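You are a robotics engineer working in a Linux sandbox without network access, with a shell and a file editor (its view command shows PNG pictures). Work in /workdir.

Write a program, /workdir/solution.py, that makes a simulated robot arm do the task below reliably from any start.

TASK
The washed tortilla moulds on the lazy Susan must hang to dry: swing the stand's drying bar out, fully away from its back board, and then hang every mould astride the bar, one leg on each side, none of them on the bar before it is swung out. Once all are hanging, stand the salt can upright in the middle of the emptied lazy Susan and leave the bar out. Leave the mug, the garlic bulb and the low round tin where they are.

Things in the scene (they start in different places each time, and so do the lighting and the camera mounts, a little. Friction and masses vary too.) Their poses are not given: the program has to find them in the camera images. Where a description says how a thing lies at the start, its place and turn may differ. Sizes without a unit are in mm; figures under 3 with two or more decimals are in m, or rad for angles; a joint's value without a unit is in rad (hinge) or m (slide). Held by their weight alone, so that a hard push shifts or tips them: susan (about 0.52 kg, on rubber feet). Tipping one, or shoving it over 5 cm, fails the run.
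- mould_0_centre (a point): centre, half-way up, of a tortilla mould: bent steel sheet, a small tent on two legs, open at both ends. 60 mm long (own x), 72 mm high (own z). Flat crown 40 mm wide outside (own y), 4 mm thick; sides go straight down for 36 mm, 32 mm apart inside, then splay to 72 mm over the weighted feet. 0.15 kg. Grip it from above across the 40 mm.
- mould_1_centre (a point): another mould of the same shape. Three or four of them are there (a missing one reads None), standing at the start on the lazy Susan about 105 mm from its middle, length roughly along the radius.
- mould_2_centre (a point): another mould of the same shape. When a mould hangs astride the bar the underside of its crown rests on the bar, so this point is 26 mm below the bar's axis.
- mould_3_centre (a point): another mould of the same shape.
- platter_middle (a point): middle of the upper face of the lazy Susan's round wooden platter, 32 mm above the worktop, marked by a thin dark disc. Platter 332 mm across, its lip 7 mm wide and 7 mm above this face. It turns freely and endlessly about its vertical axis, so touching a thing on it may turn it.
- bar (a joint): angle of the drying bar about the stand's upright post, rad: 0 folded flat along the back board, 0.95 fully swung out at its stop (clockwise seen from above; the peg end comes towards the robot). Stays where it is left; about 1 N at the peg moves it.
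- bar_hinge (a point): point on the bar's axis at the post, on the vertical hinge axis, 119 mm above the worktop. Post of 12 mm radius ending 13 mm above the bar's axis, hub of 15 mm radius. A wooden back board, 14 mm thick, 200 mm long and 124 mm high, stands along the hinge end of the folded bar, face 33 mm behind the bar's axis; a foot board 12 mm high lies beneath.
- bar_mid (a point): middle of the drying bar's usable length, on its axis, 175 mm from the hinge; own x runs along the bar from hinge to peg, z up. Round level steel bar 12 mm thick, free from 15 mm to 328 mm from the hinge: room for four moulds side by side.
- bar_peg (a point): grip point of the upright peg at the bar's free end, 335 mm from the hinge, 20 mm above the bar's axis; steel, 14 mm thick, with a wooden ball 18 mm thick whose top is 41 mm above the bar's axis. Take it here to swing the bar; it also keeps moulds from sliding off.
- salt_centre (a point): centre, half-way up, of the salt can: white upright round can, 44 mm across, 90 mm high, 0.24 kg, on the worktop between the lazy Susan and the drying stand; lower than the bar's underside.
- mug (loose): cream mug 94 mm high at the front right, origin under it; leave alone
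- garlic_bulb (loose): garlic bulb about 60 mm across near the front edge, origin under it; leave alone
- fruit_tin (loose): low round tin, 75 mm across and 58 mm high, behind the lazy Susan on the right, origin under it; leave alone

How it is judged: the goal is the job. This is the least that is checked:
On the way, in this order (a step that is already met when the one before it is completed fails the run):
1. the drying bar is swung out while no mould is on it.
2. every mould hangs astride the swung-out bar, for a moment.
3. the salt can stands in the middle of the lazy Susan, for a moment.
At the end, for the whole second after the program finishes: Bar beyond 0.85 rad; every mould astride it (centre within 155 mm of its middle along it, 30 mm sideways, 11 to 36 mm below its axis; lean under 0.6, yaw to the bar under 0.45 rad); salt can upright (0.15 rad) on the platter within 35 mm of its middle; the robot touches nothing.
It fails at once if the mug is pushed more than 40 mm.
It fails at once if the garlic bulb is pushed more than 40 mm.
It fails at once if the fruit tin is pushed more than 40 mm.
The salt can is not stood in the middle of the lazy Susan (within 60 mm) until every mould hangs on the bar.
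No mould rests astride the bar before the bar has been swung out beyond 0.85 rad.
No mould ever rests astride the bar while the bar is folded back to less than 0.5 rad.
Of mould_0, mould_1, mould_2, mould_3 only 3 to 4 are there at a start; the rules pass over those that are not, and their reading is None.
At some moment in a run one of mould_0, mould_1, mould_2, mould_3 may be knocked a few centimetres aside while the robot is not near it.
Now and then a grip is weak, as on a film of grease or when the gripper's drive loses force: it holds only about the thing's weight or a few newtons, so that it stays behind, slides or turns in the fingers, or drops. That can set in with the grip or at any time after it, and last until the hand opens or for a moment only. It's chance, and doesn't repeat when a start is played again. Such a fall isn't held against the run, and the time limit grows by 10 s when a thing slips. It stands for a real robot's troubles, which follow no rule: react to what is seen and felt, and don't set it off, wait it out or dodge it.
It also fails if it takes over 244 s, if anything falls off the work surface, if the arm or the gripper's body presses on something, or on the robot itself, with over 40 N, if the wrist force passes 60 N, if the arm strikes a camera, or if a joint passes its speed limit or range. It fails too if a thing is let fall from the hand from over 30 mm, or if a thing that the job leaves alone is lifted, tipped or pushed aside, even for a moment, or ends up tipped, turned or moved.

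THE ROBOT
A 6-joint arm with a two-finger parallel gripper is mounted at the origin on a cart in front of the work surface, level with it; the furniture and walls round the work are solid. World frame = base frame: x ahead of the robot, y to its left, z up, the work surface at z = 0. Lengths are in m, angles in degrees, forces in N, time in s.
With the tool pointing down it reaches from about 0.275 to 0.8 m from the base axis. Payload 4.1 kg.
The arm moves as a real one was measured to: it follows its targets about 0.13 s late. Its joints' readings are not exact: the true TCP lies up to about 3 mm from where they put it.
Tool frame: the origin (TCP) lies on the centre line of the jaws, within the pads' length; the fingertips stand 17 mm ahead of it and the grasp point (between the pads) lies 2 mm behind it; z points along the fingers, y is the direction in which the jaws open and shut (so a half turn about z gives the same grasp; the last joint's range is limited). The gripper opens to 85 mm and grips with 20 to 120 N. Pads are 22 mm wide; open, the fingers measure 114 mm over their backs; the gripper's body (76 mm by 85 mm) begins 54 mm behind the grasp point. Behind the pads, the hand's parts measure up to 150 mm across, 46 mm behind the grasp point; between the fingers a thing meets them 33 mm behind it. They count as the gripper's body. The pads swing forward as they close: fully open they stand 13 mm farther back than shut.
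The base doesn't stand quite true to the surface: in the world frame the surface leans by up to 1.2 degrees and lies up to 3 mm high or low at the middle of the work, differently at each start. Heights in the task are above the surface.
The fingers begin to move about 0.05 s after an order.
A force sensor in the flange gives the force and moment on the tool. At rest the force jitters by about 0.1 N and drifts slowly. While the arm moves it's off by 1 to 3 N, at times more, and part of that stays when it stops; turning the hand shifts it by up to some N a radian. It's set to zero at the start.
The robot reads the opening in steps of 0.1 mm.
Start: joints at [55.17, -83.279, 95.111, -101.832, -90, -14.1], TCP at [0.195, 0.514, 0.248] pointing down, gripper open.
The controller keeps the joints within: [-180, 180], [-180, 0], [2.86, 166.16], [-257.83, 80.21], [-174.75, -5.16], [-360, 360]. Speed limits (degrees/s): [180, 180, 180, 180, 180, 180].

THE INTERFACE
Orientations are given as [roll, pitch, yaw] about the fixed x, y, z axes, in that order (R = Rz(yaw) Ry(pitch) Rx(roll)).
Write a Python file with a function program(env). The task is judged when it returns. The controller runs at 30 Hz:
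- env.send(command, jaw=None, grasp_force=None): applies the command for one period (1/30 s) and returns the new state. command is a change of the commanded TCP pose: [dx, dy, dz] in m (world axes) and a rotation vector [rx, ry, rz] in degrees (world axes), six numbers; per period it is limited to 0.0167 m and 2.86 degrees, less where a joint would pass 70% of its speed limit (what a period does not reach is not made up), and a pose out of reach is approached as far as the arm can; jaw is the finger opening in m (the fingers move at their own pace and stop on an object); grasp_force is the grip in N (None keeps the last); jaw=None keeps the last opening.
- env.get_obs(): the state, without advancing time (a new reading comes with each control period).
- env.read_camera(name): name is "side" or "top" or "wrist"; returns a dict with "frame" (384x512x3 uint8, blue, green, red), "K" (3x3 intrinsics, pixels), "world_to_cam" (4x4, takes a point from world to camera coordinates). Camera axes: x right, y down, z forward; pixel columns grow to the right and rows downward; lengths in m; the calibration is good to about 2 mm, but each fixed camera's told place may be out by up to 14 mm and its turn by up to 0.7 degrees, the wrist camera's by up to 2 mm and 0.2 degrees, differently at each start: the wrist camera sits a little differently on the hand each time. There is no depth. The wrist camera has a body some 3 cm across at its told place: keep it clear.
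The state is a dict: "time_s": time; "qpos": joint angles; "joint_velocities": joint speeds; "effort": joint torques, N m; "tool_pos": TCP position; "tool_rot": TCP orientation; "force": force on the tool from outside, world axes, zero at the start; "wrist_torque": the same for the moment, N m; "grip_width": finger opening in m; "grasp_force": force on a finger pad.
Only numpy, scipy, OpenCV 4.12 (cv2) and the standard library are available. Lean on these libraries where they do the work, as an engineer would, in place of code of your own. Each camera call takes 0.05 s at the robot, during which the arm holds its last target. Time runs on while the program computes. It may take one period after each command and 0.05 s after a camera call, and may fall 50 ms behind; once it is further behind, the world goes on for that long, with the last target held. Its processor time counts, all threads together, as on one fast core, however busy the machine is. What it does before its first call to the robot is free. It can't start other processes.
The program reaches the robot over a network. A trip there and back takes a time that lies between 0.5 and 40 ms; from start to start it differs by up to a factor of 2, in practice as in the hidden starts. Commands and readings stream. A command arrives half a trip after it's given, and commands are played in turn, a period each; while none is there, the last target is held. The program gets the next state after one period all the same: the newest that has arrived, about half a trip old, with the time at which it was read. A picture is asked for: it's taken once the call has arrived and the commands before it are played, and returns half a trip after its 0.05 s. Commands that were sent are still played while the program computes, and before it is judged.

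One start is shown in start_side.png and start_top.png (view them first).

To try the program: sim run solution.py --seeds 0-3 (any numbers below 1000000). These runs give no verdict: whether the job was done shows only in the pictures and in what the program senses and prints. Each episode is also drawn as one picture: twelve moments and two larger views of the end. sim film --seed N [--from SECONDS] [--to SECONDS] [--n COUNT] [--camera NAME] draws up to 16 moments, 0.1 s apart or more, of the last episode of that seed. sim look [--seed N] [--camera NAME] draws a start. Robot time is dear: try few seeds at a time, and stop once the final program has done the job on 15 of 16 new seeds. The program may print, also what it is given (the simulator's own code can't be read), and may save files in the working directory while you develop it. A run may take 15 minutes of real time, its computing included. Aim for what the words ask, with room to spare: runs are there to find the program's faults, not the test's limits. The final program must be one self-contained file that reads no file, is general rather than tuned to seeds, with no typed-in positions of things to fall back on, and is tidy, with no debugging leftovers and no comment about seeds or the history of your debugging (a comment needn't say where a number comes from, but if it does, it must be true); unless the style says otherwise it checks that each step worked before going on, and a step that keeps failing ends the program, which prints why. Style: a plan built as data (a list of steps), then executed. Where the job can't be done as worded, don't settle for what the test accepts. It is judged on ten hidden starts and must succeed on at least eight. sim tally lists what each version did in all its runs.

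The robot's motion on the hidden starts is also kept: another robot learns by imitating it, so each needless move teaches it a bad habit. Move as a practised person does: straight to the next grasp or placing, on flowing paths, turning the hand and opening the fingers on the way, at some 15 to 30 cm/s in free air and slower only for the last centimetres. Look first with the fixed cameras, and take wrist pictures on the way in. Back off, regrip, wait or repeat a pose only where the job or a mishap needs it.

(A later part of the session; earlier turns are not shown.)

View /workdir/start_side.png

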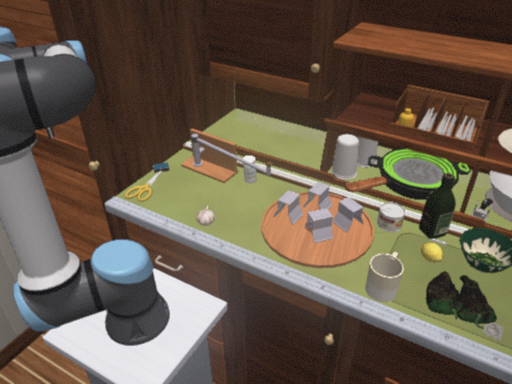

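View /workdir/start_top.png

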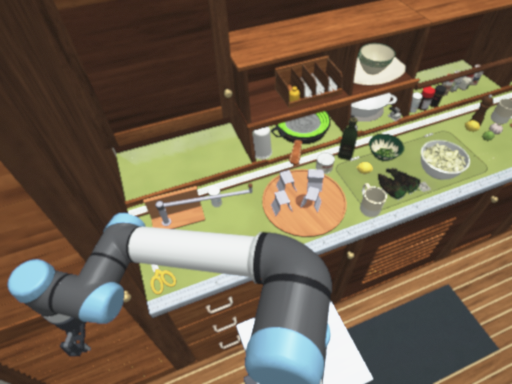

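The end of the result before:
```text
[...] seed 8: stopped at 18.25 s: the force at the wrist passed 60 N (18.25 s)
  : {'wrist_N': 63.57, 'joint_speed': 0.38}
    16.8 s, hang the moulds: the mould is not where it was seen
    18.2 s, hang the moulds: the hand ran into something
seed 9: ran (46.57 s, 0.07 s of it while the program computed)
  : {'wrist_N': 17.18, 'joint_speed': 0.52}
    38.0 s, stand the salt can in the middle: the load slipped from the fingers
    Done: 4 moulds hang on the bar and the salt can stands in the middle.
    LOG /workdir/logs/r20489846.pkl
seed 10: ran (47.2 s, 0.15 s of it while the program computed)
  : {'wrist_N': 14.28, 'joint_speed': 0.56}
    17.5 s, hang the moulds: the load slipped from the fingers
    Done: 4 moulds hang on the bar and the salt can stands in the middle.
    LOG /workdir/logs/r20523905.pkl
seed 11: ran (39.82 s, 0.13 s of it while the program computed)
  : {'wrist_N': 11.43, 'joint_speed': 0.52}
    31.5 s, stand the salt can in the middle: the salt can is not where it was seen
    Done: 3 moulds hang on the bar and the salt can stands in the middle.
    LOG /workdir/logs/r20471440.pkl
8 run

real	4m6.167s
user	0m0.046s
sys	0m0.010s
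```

```bash
cd /workdir; ls -t pics | head -3; sim film --seed 8 --from 14.5 --to 18.25 --n 16; sim film --seed 8 --from 14.5 --to 18.25 --n 16 --camera wrist; for f in r20385546 r20471440 r20489846; do python3 show.py logs/$f.pkl | cut -c1-200 | sed -n '/look_for_more/,$p'; echo; done;  python3 show.py logs/r20523905.pkl | cut -c1-200 | awk '$1>14 && $1<26'
```

```text
film_54_11.png
film_54_10.png
film_54_9.png
picture: /workdir/pics/part_0_8.png
picture: /workdir/pics/part_1_8.png
33.80 >> look_for_more
34.42 find_moulds #17 [] 
34.42 look_for_more #17 None 
35.29 track #18 None 
35.29 >> recover
35.29 >> search
36.07 track_stand #19 True stand[ 0.6431  0.288   0.1165 -1.5841 -0.0063  0.0066  0.9579] q1.00
36.10 find_stray #19 salt[ 0.6816  0.0227  0.0439  0.2618 -0.0923  0.0455  0.    ] q0.81 
36.10 search #19 salt[ 0.6816  0.0227  0.0439  0.2618 -0.0923  0.0455  0.    ] q0.81 
36.10 note salt[ 0.6816  0.0227  0.0439  0.2618 -0.0923  0.0455  0.    ] q0.81 lean 0.10 [ 0.1172  0.2406 -0.0741]
36.10 recover #19 None 
36.21 track #20 salt[ 0.6815  0.0227  0.0438  0.2618 -0.0932  0.0451  0.    ] q0.83 
37.67 take #20 None (array([-0.   ,  0.   ,  0.023]), 0.042476, 20.091272724821465)
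39.52 track_load #21 [-0.0003 -0.      0.0299] (np.float64(0.014), np.float64(0.48))
39.52 check_grip #21 0.004 
41.32 feel #21 False (array([ 0.5049, -0.2065,  0.104 ]), array([ 0.7797,  1.1245, -2.6912]))
41.48 set_down #21 [ 0.5056 -0.2055  0.0741] 
42.13 track #22 salt[ 0.5094 -0.1989  0.0794  0.9266 -0.0013  0.0023  0.    ] q0.71 
42.13 note salt[ 0.5094 -0.1989  0.0794  0.9266 -0.0013  0.0023  0.    ] q0.71 lean 0.00 [ 0.3848  0.3264 -0.0411]

30.25 >> look_for_more
30.37 find_moulds #14 [] 
30.37 look_for_more #14 None 
31.48 track #15 None 
31.48 >> recover
31.48 >> search
32.29 track_stand #16 False stand[ 0.6389  0.3252  0.1186 -1.5697  0.0003 -0.0048  0.9666] q0.62
32.56 find_stray #16 salt[ 0.5993  0.0527  0.037   0.     -0.0305  0.0411  0.    ] q0.84 
32.56 search #16 salt[ 0.5993  0.0527  0.037   0.     -0.0305  0.0411  0.    ] q0.84 
32.56 note salt[ 0.5993  0.0527  0.037   0.     -0.0305  0.0411  0.    ] q0.84 lean 0.05 [ 0.188   0.2013 -0.0813]
32.56 recover #16 None 
32.67 track #17 salt[ 0.5999  0.053   0.0366  0.     -0.0296  0.0402  0.    ] q0.76 
34.17 take #17 None (array([-0.   ,  0.   ,  0.023]), 0.042476, 20.05946281948127)
35.76 track_load #18 [-0.0015  0.0002  0.025 ] (np.float64(0.05), np.float64(0.91))
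35.76 check_grip #18 0.002 
37.26 feel #18 False (array([ 0.5079, -0.1649,  0.0958]), array([-1.1817,  0.4256, -2.0281]))
37.42 set_down #18 [ 0.5066 -0.1657  0.0728] 
38.11 track #19 salt[ 0.5101 -0.1627  0.0741  0.6051  0.0027  0.0004  0.    ] q0.70 
38.11 note salt[ 0.5101 -0.1627  0.0741  0.6051  0.0027  0.0004  0.    ] q0.70 lean 0.00 [ 0.3838  0.3278 -0.0437]

35.08 >> look_for_more
35.33 find_moulds #17 [] 
35.33 look_for_more #17 None 
36.22 track #18 salt[ 0.6039  0.1063  0.0421  0.0001 -0.0035 -0.0022  0.    ] q0.77 
37.42 take #18 None (array([0.   , 0.   , 0.023]), 0.042179999999999995, 20.09025967146954)
37.95 >> recover
37.95 >> search
39.03 track_stand #19 False stand[ 0.6543  0.3221  0.1152 -1.5569  0.0066  0.0059  0.9563] q0.86
39.30 find_stray #19 salt[ 0.6031  0.1023  0.0412  0.2618  0.0011 -0.022   0.    ] q0.96 
39.30 search #19 salt[ 0.6031  0.1023  0.0412  0.2618  0.0011 -0.022   0.    ] q0.96 
39.30 note salt[ 0.6031  0.1023  0.0412  0.2618  0.0011 -0.022   0.    ] q0.96 lean 0.02 [ 0.1706  0.1484 -0.0728]
39.30 recover #19 None 
39.42 track #20 salt[ 0.6032  0.102   0.041   0.2619  0.0006 -0.0224  0.    ] q0.94 
40.88 take #20 None (array([0.   , 0.   , 0.023]), 0.042476, 20.086252859327942)
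42.70 track_load #21 [-0.0007  0.001   0.0259] (np.float64(0.014), np.float64(1.0))
42.70 check_grip #21 0.002 
44.00 feel #21 True (array([ 0.5442, -0.188 ,  0.0992]), array([-0.9511, -1.352 ,  3.2671]))
44.17 set_down #21 [ 0.5436 -0.1884  0.0762] 
44.85 track #22 salt[ 0.5436 -0.1886  0.0766  0.6288 -0.0025 -0.0102  0.    ] q0.95 
44.85 note salt[ 0.5436 -0.1886  0.0766  0.6288 -0.0025 -0.0102  0.    ] q0.95 lean 0.01 [ 0.3897  0.3484 -0.0359]

15.69 track #8 mould0[ 0.5219 -0.1545  0.0677  2.7356  0.0051  0.009   0.    ] q0.90 
15.79 find_moulds #8 [] 
16.96 take #8 None (array([0.   , 0.   , 0.019]), 0.040552, 24.90026560946717)
17.49 >> recover
17.49 >> search
18.38 track_stand #9 False stand[ 0.6374  0.2872  0.1194 -1.6135  0.0057  0.0112  0.9522] q0.86
18.77 find_stray #9 mould0[ 0.5174 -0.1446  0.0681  2.763   0.0112  0.0168  0.    ] q0.96 
18.77 search #9 mould0[ 0.5174 -0.1446  0.0681  2.763   0.0112  0.0168  0.    ] q0.96 
18.77 note mould0[ 0.5174 -0.1446  0.0681  2.763   0.0112  0.0168  0.    ] q0.96 lean 0.02 [ 0.3354  0.2974 -0.0502]
18.77 recover #9 None 
18.89 track #10 mould0[ 0.5174 -0.1447  0.0682  2.7623  0.0111  0.0173  0.    ] q0.96 
18.93 track #10 mould0[ 0.4383 -0.291   0.0666  1.5607  0.0028  0.0043  0.    ] q0.58 
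18.96 track #10 mould0[ 0.5693 -0.2811  0.0666  0.1081  0.0021  0.0077  0.    ] q0.95 
19.09 find_moulds #10 [] 
20.26 take #10 None (array([0.   , 0.   , 0.019]), 0.039664, 29.174702279269695)
21.84 track_load #11 [-0.0002 -0.0005  0.0189] (np.float64(0.014), np.float64(0.88))
21.84 check_grip #11 0.002 
21.88 track_stand #11 True stand[ 0.6371  0.2873  0.1217 -1.6133  0.0051  0.01    0.9526] q1.00
23.51 feel #11 True (array([0.5212, 0.2124, 0.1149]), array([-1.2075,  0.8402,  5.0861]))
23.68 set_down #11 [0.5211 0.2123 0.0959] 
23.82 note mould0[ 0.5218  0.2129  0.0963 -2.5679  0.0009 -0.0008  0.    ] q0.74 lean 0.00 [ 0.1371 -0.0001 -0.0261]
25.98 track #13 mould0[ 0.5691 -0.282   0.0662  0.1096  0.0032  0.0123  0.    ] q0.86 
25.98 find_moulds #13 []
```

View /workdir/pics/part_0_8.png

View /workdir/pics/part_1_8.png

```bash
cd /workdir; python3 show.py logs/r20385546.pkl '[18,19,21,22]'; cp /tmp/a.png /tmp/a1.png; python3 show.py logs/r20471440.pkl '[15,16,18,19]'; python3 -c "
import cv2,numpy as np
cv2.imwrite('/tmp/a.png',np.vstack([cv2.imread('/tmp/a1.png'),cv2.imread('/tmp/a.png')]))"; python3 show.py logs/r20523905.pkl t 16.8 17.8; python3 show.py logs/r20385546.pkl | grep salt | cut -c1-200|head -4;python3 show.py logs/r20471440.pkl | grep salt | cut -c1-200 | head -4
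```

View /tmp/a.png

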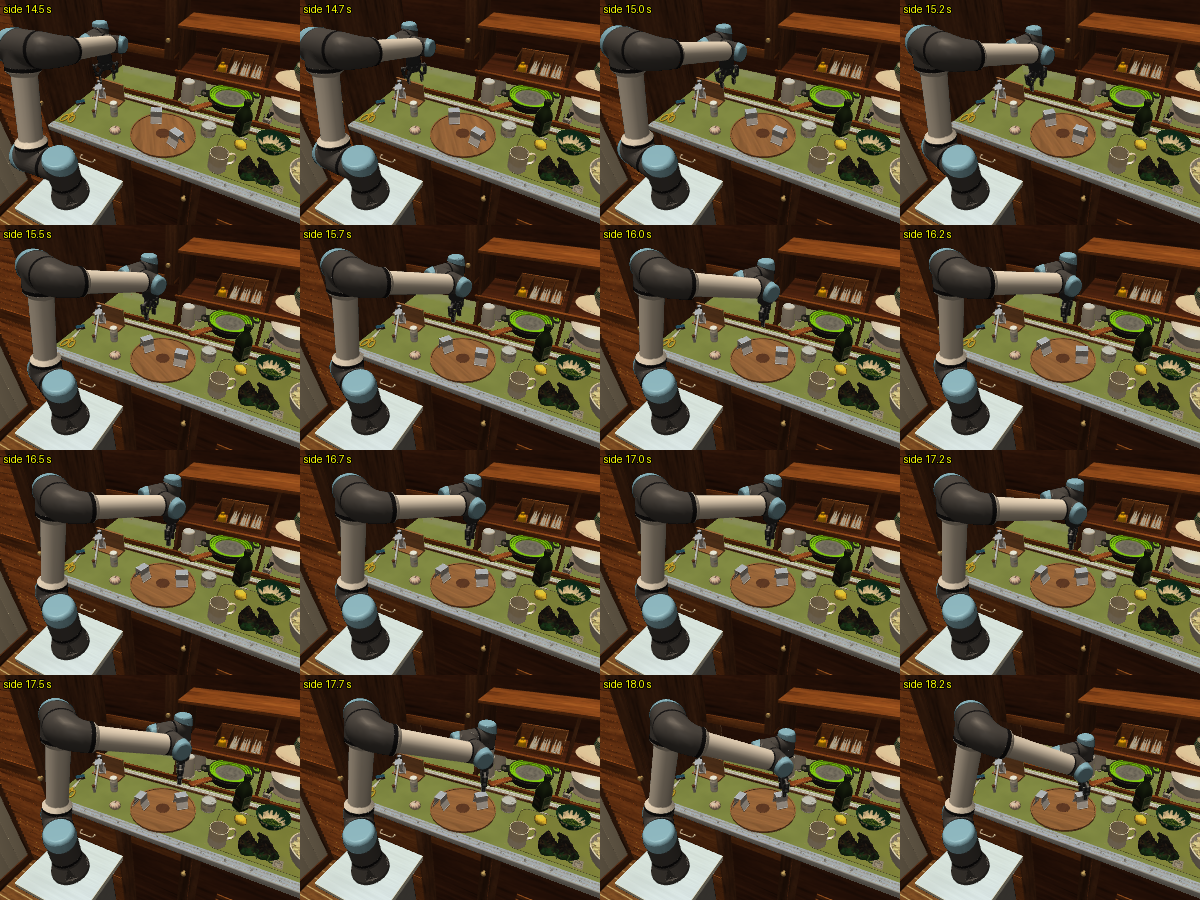

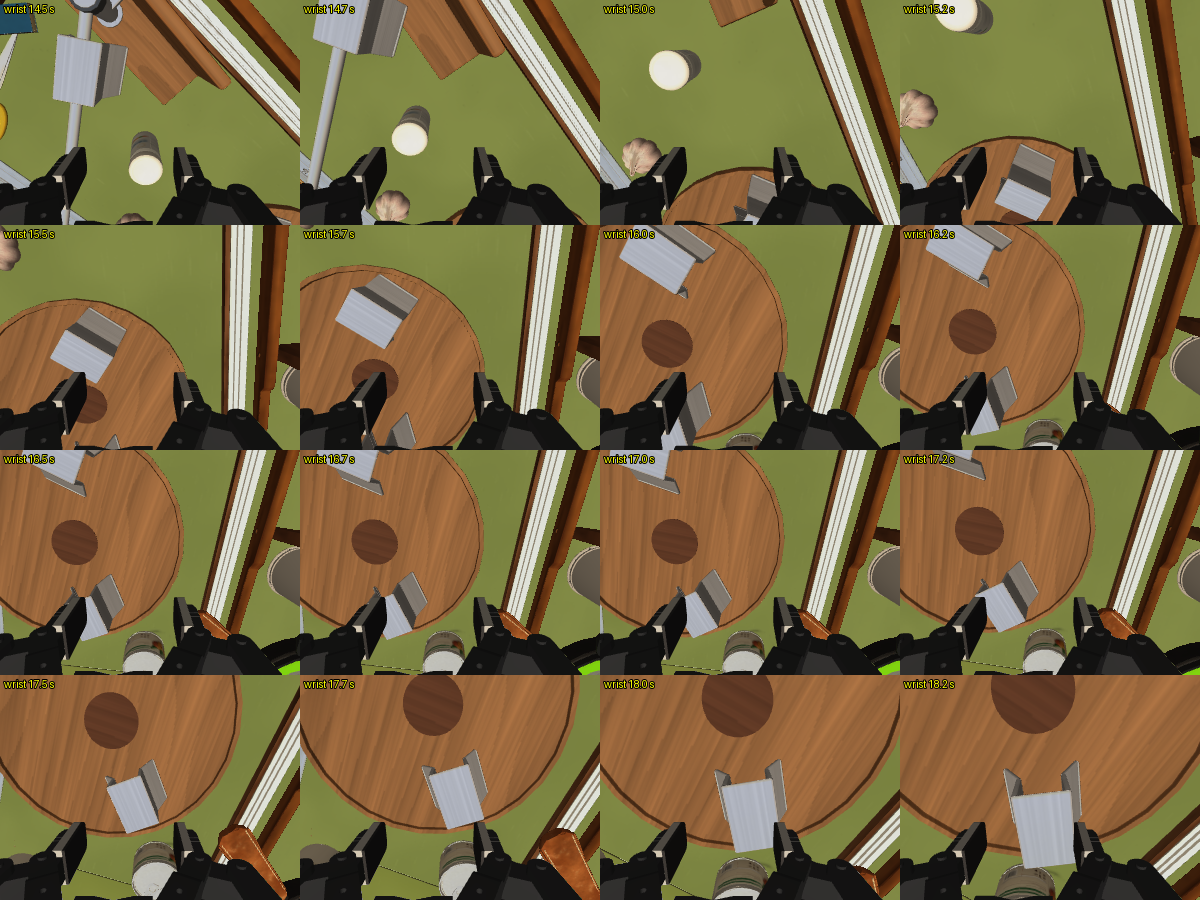

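```text
16.825 [ 0.5219 -0.1545  0.0867] [ 0.5219 -0.1545  0.0868] [1.5 1.  1.2] 0.0 0.0463 0.0
16.858 [ 0.5219 -0.1545  0.0867] [ 0.5219 -0.1545  0.0868] [1.4 1.3 1.2] 0.0 0.0413 0.2
16.892 [ 0.5219 -0.1545  0.0867] [ 0.5219 -0.1546  0.0868] [1.5 1.  2.4] 0.0 0.0406 24.9
16.925 [ 0.5219 -0.1545  0.0867] [ 0.522  -0.1546  0.0868] [2.  1.3 2.3] 0.0 0.0406 24.9
16.958 [ 0.5219 -0.1545  0.0867] [ 0.522  -0.1546  0.0868] [1.7 0.9 2.5] 0.0 0.0406 24.9
16.992 [ 0.5219 -0.1545  0.0868] [ 0.522  -0.1546  0.0868] [2.  0.8 2.3] 0.0 0.0406 24.9
17.025 [ 0.5219 -0.1545  0.0873] [ 0.522  -0.1546  0.0868] [1.5 1.4 2.5] 0.0 0.0406 24.9
17.058 [ 0.5219 -0.1545  0.0884] [ 0.522  -0.1546  0.0869] [0.7 0.2 1.7] 0.0 0.0398 15.0
17.092 [ 0.5219 -0.1545  0.0902] [ 0.5219 -0.1545  0.0869] [1.8 0.7 0.6] 0.0 0.0397 30.0
17.125 [ 0.5219 -0.1545  0.093 ] [ 0.5218 -0.1545  0.0871] [ 0.7  0.9 -0.8] 0.0 0.0398 18.6
17.158 [ 0.5219 -0.1545  0.0966] [ 0.5218 -0.1545  0.0876] [ 0.8  1.4 -0.7] 0.0 0.0398 12.9
17.192 [ 0.5219 -0.1544  0.1012] [ 0.5217 -0.1544  0.0887] [ 2.   1.3 -0.8] 0.0 0.0398 11.3
17.225 [ 0.5219 -0.1538  0.1067] [ 0.5217 -0.1544  0.0904] [ 1.5  1.9 -1.6] 0.0 0.0398 10.7
17.258 [ 0.5219 -0.1525  0.113 ] [ 0.5217 -0.1544  0.0929] [ 1.1  1.4 -2.3] 0.0 0.0398 9.8
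17.292 [ 0.5219 -0.1502  0.1198] [ 0.5217 -0.1542  0.0962] [ 0.5  1.7 -2.4] 0.0 0.0398 8.7
17.325 [ 0.5219 -0.1469  0.1271] [ 0.5217 -0.154   0.1004] [ 0.4  0.2 -2.6] 0.0 0.0398 7.6
17.358 [ 0.5219 -0.1424  0.1344] [ 0.5217 -0.1532  0.1054] [ 1.   0.1 -0.8] 0.0 0.0398 6.4
17.392 [ 0.5219 -0.1367  0.1417] [ 0.5218 -0.1519  0.1111] [ 2.2 -1.  -0.5] 0.0 0.0398 5.2
17.425 [ 0.5219 -0.13    0.1491] [ 0.5219 -0.1498  0.1174] [ 3.8 -1.2  0.3] 0.0 0.0397 7.7
17.458 [ 0.5219 -0.1223  0.1564] [ 0.5219 -0.1467  0.1242] [ 2.9 -0.4 -0.3] 0.0 0.0367 0.0
17.492 [ 0.5219 -0.1139  0.1637] [ 0.522  -0.1426  0.1312] [ 3.2 -0.  -1.5] 0.0 0.0314 0.0
17.525 [ 0.5218 -0.1052  0.1711] [ 0.5221 -0.1375  0.1383] [ 2.4  0.9 -0.5] 0.062 0.026 0.0
17.558 [ 0.5218 -0.0968  0.1784] [ 0.5222 -0.1314  0.1456] [ 3.7  1.5 -1.7] 0.062 0.0207 0.0
17.592 [ 0.5218 -0.0891  0.1857] [ 0.5222 -0.1244  0.1528] [ 0.9 -0.7 -1. ] 0.062 0.0194 0.0
17.625 [ 0.5218 -0.0825  0.193 ] [ 0.5223 -0.1168  0.1602] [-0.5  0.5 -1.9] 0.062 0.024 0.0
17.658 [ 0.5216 -0.0774  0.2   ] [ 0.5223 -0.1089  0.1675] [-1.9  1.3 -1.5] 0.062 0.0289 0.0
17.692 [ 0.5211 -0.0742  0.2066] [ 0.5223 -0.1011  0.1748] [-1.2  1.9 -1.1] 0.062 0.0337 0.0
17.725 [ 0.5204 -0.073   0.2125] [ 0.5223 -0.0939  0.1821] [-0.5  1.3  0.8] 0.062 0.0388 0.0
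17.758 [ 0.5194 -0.0739  0.2176] [ 0.5221 -0.0875  0.1893] [0.3 1.5 1.1] 0.062 0.0438 0.0
17.792 [ 0.518  -0.0768  0.2218] [ 0.5219 -0.0824  0.1962] [1.9 3.7 0.4] 0.062 0.0487 0.0
0.56 find_salt #1 salt[0.6663 0.0167 0.045  0.     0.     0.     0.    ] q0.00 
36.10 find_stray #19 salt[ 0.6816  0.0227  0.0439  0.2618 -0.0923  0.0455  0.    ] q0.81 
36.10 search #19 salt[ 0.6816  0.0227  0.0439  0.2618 -0.0923  0.0455  0.    ] q0.81 
36.10 note salt[ 0.6816  0.0227  0.0439  0.2618 -0.0923  0.0455  0.    ] q0.81 lean 0.10 [ 0.1172  0.2406 -0.0741]
0.59 find_salt #1 salt[0.6187 0.0708 0.045  0.     0.     0.     0.    ] q0.00 
32.56 find_stray #16 salt[ 0.5993  0.0527  0.037   0.     -0.0305  0.0411  0.    ] q0.84 
32.56 search #16 salt[ 0.5993  0.0527  0.037   0.     -0.0305  0.0411  0.    ] q0.84 
32.56 note salt[ 0.5993  0.0527  0.037   0.     -0.0305  0.0411  0.    ] q0.84 lean 0.05 [ 0.188   0.2013 -0.0813]
```

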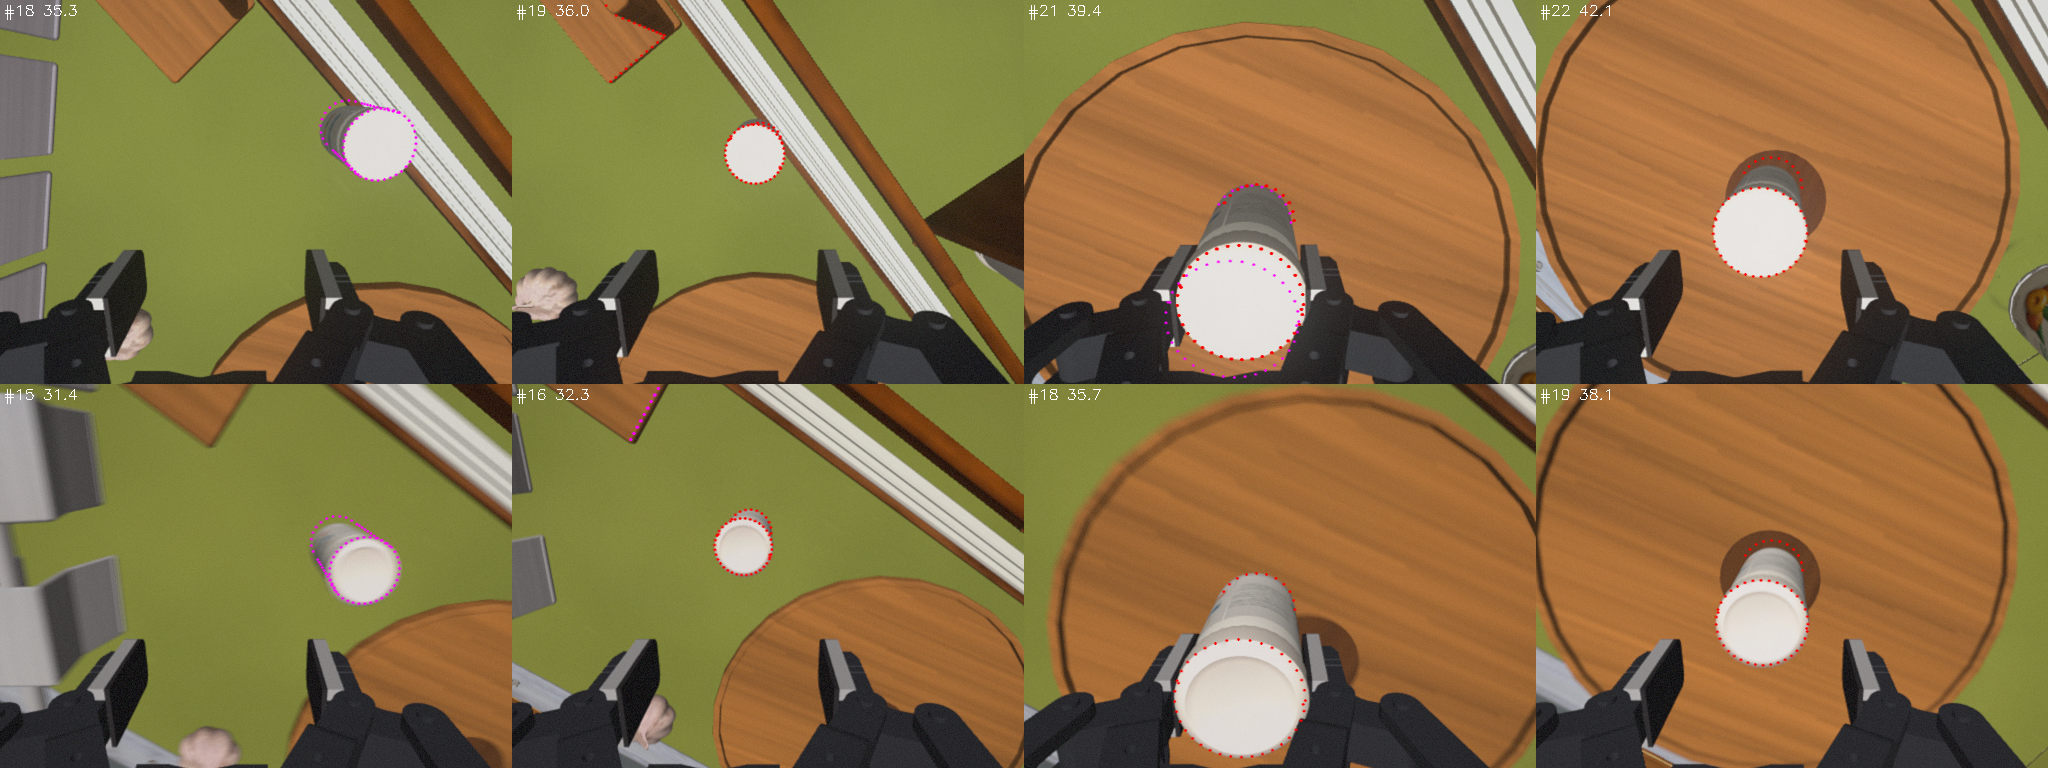

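```bash
cd /workdir; sim film --seed 8 --from 8.5 --to 16 --n 16 --camera top; sim film --seed 8 --from 10.5 --to 15 --n 16; ls -t pics | head -2
```

View /workdir/pics/part_3_8.png

```text
picture: /workdir/pics/part_2_8.png
picture: /workdir/pics/part_3_8.png
part_3_8.png
part_2_8.png
```

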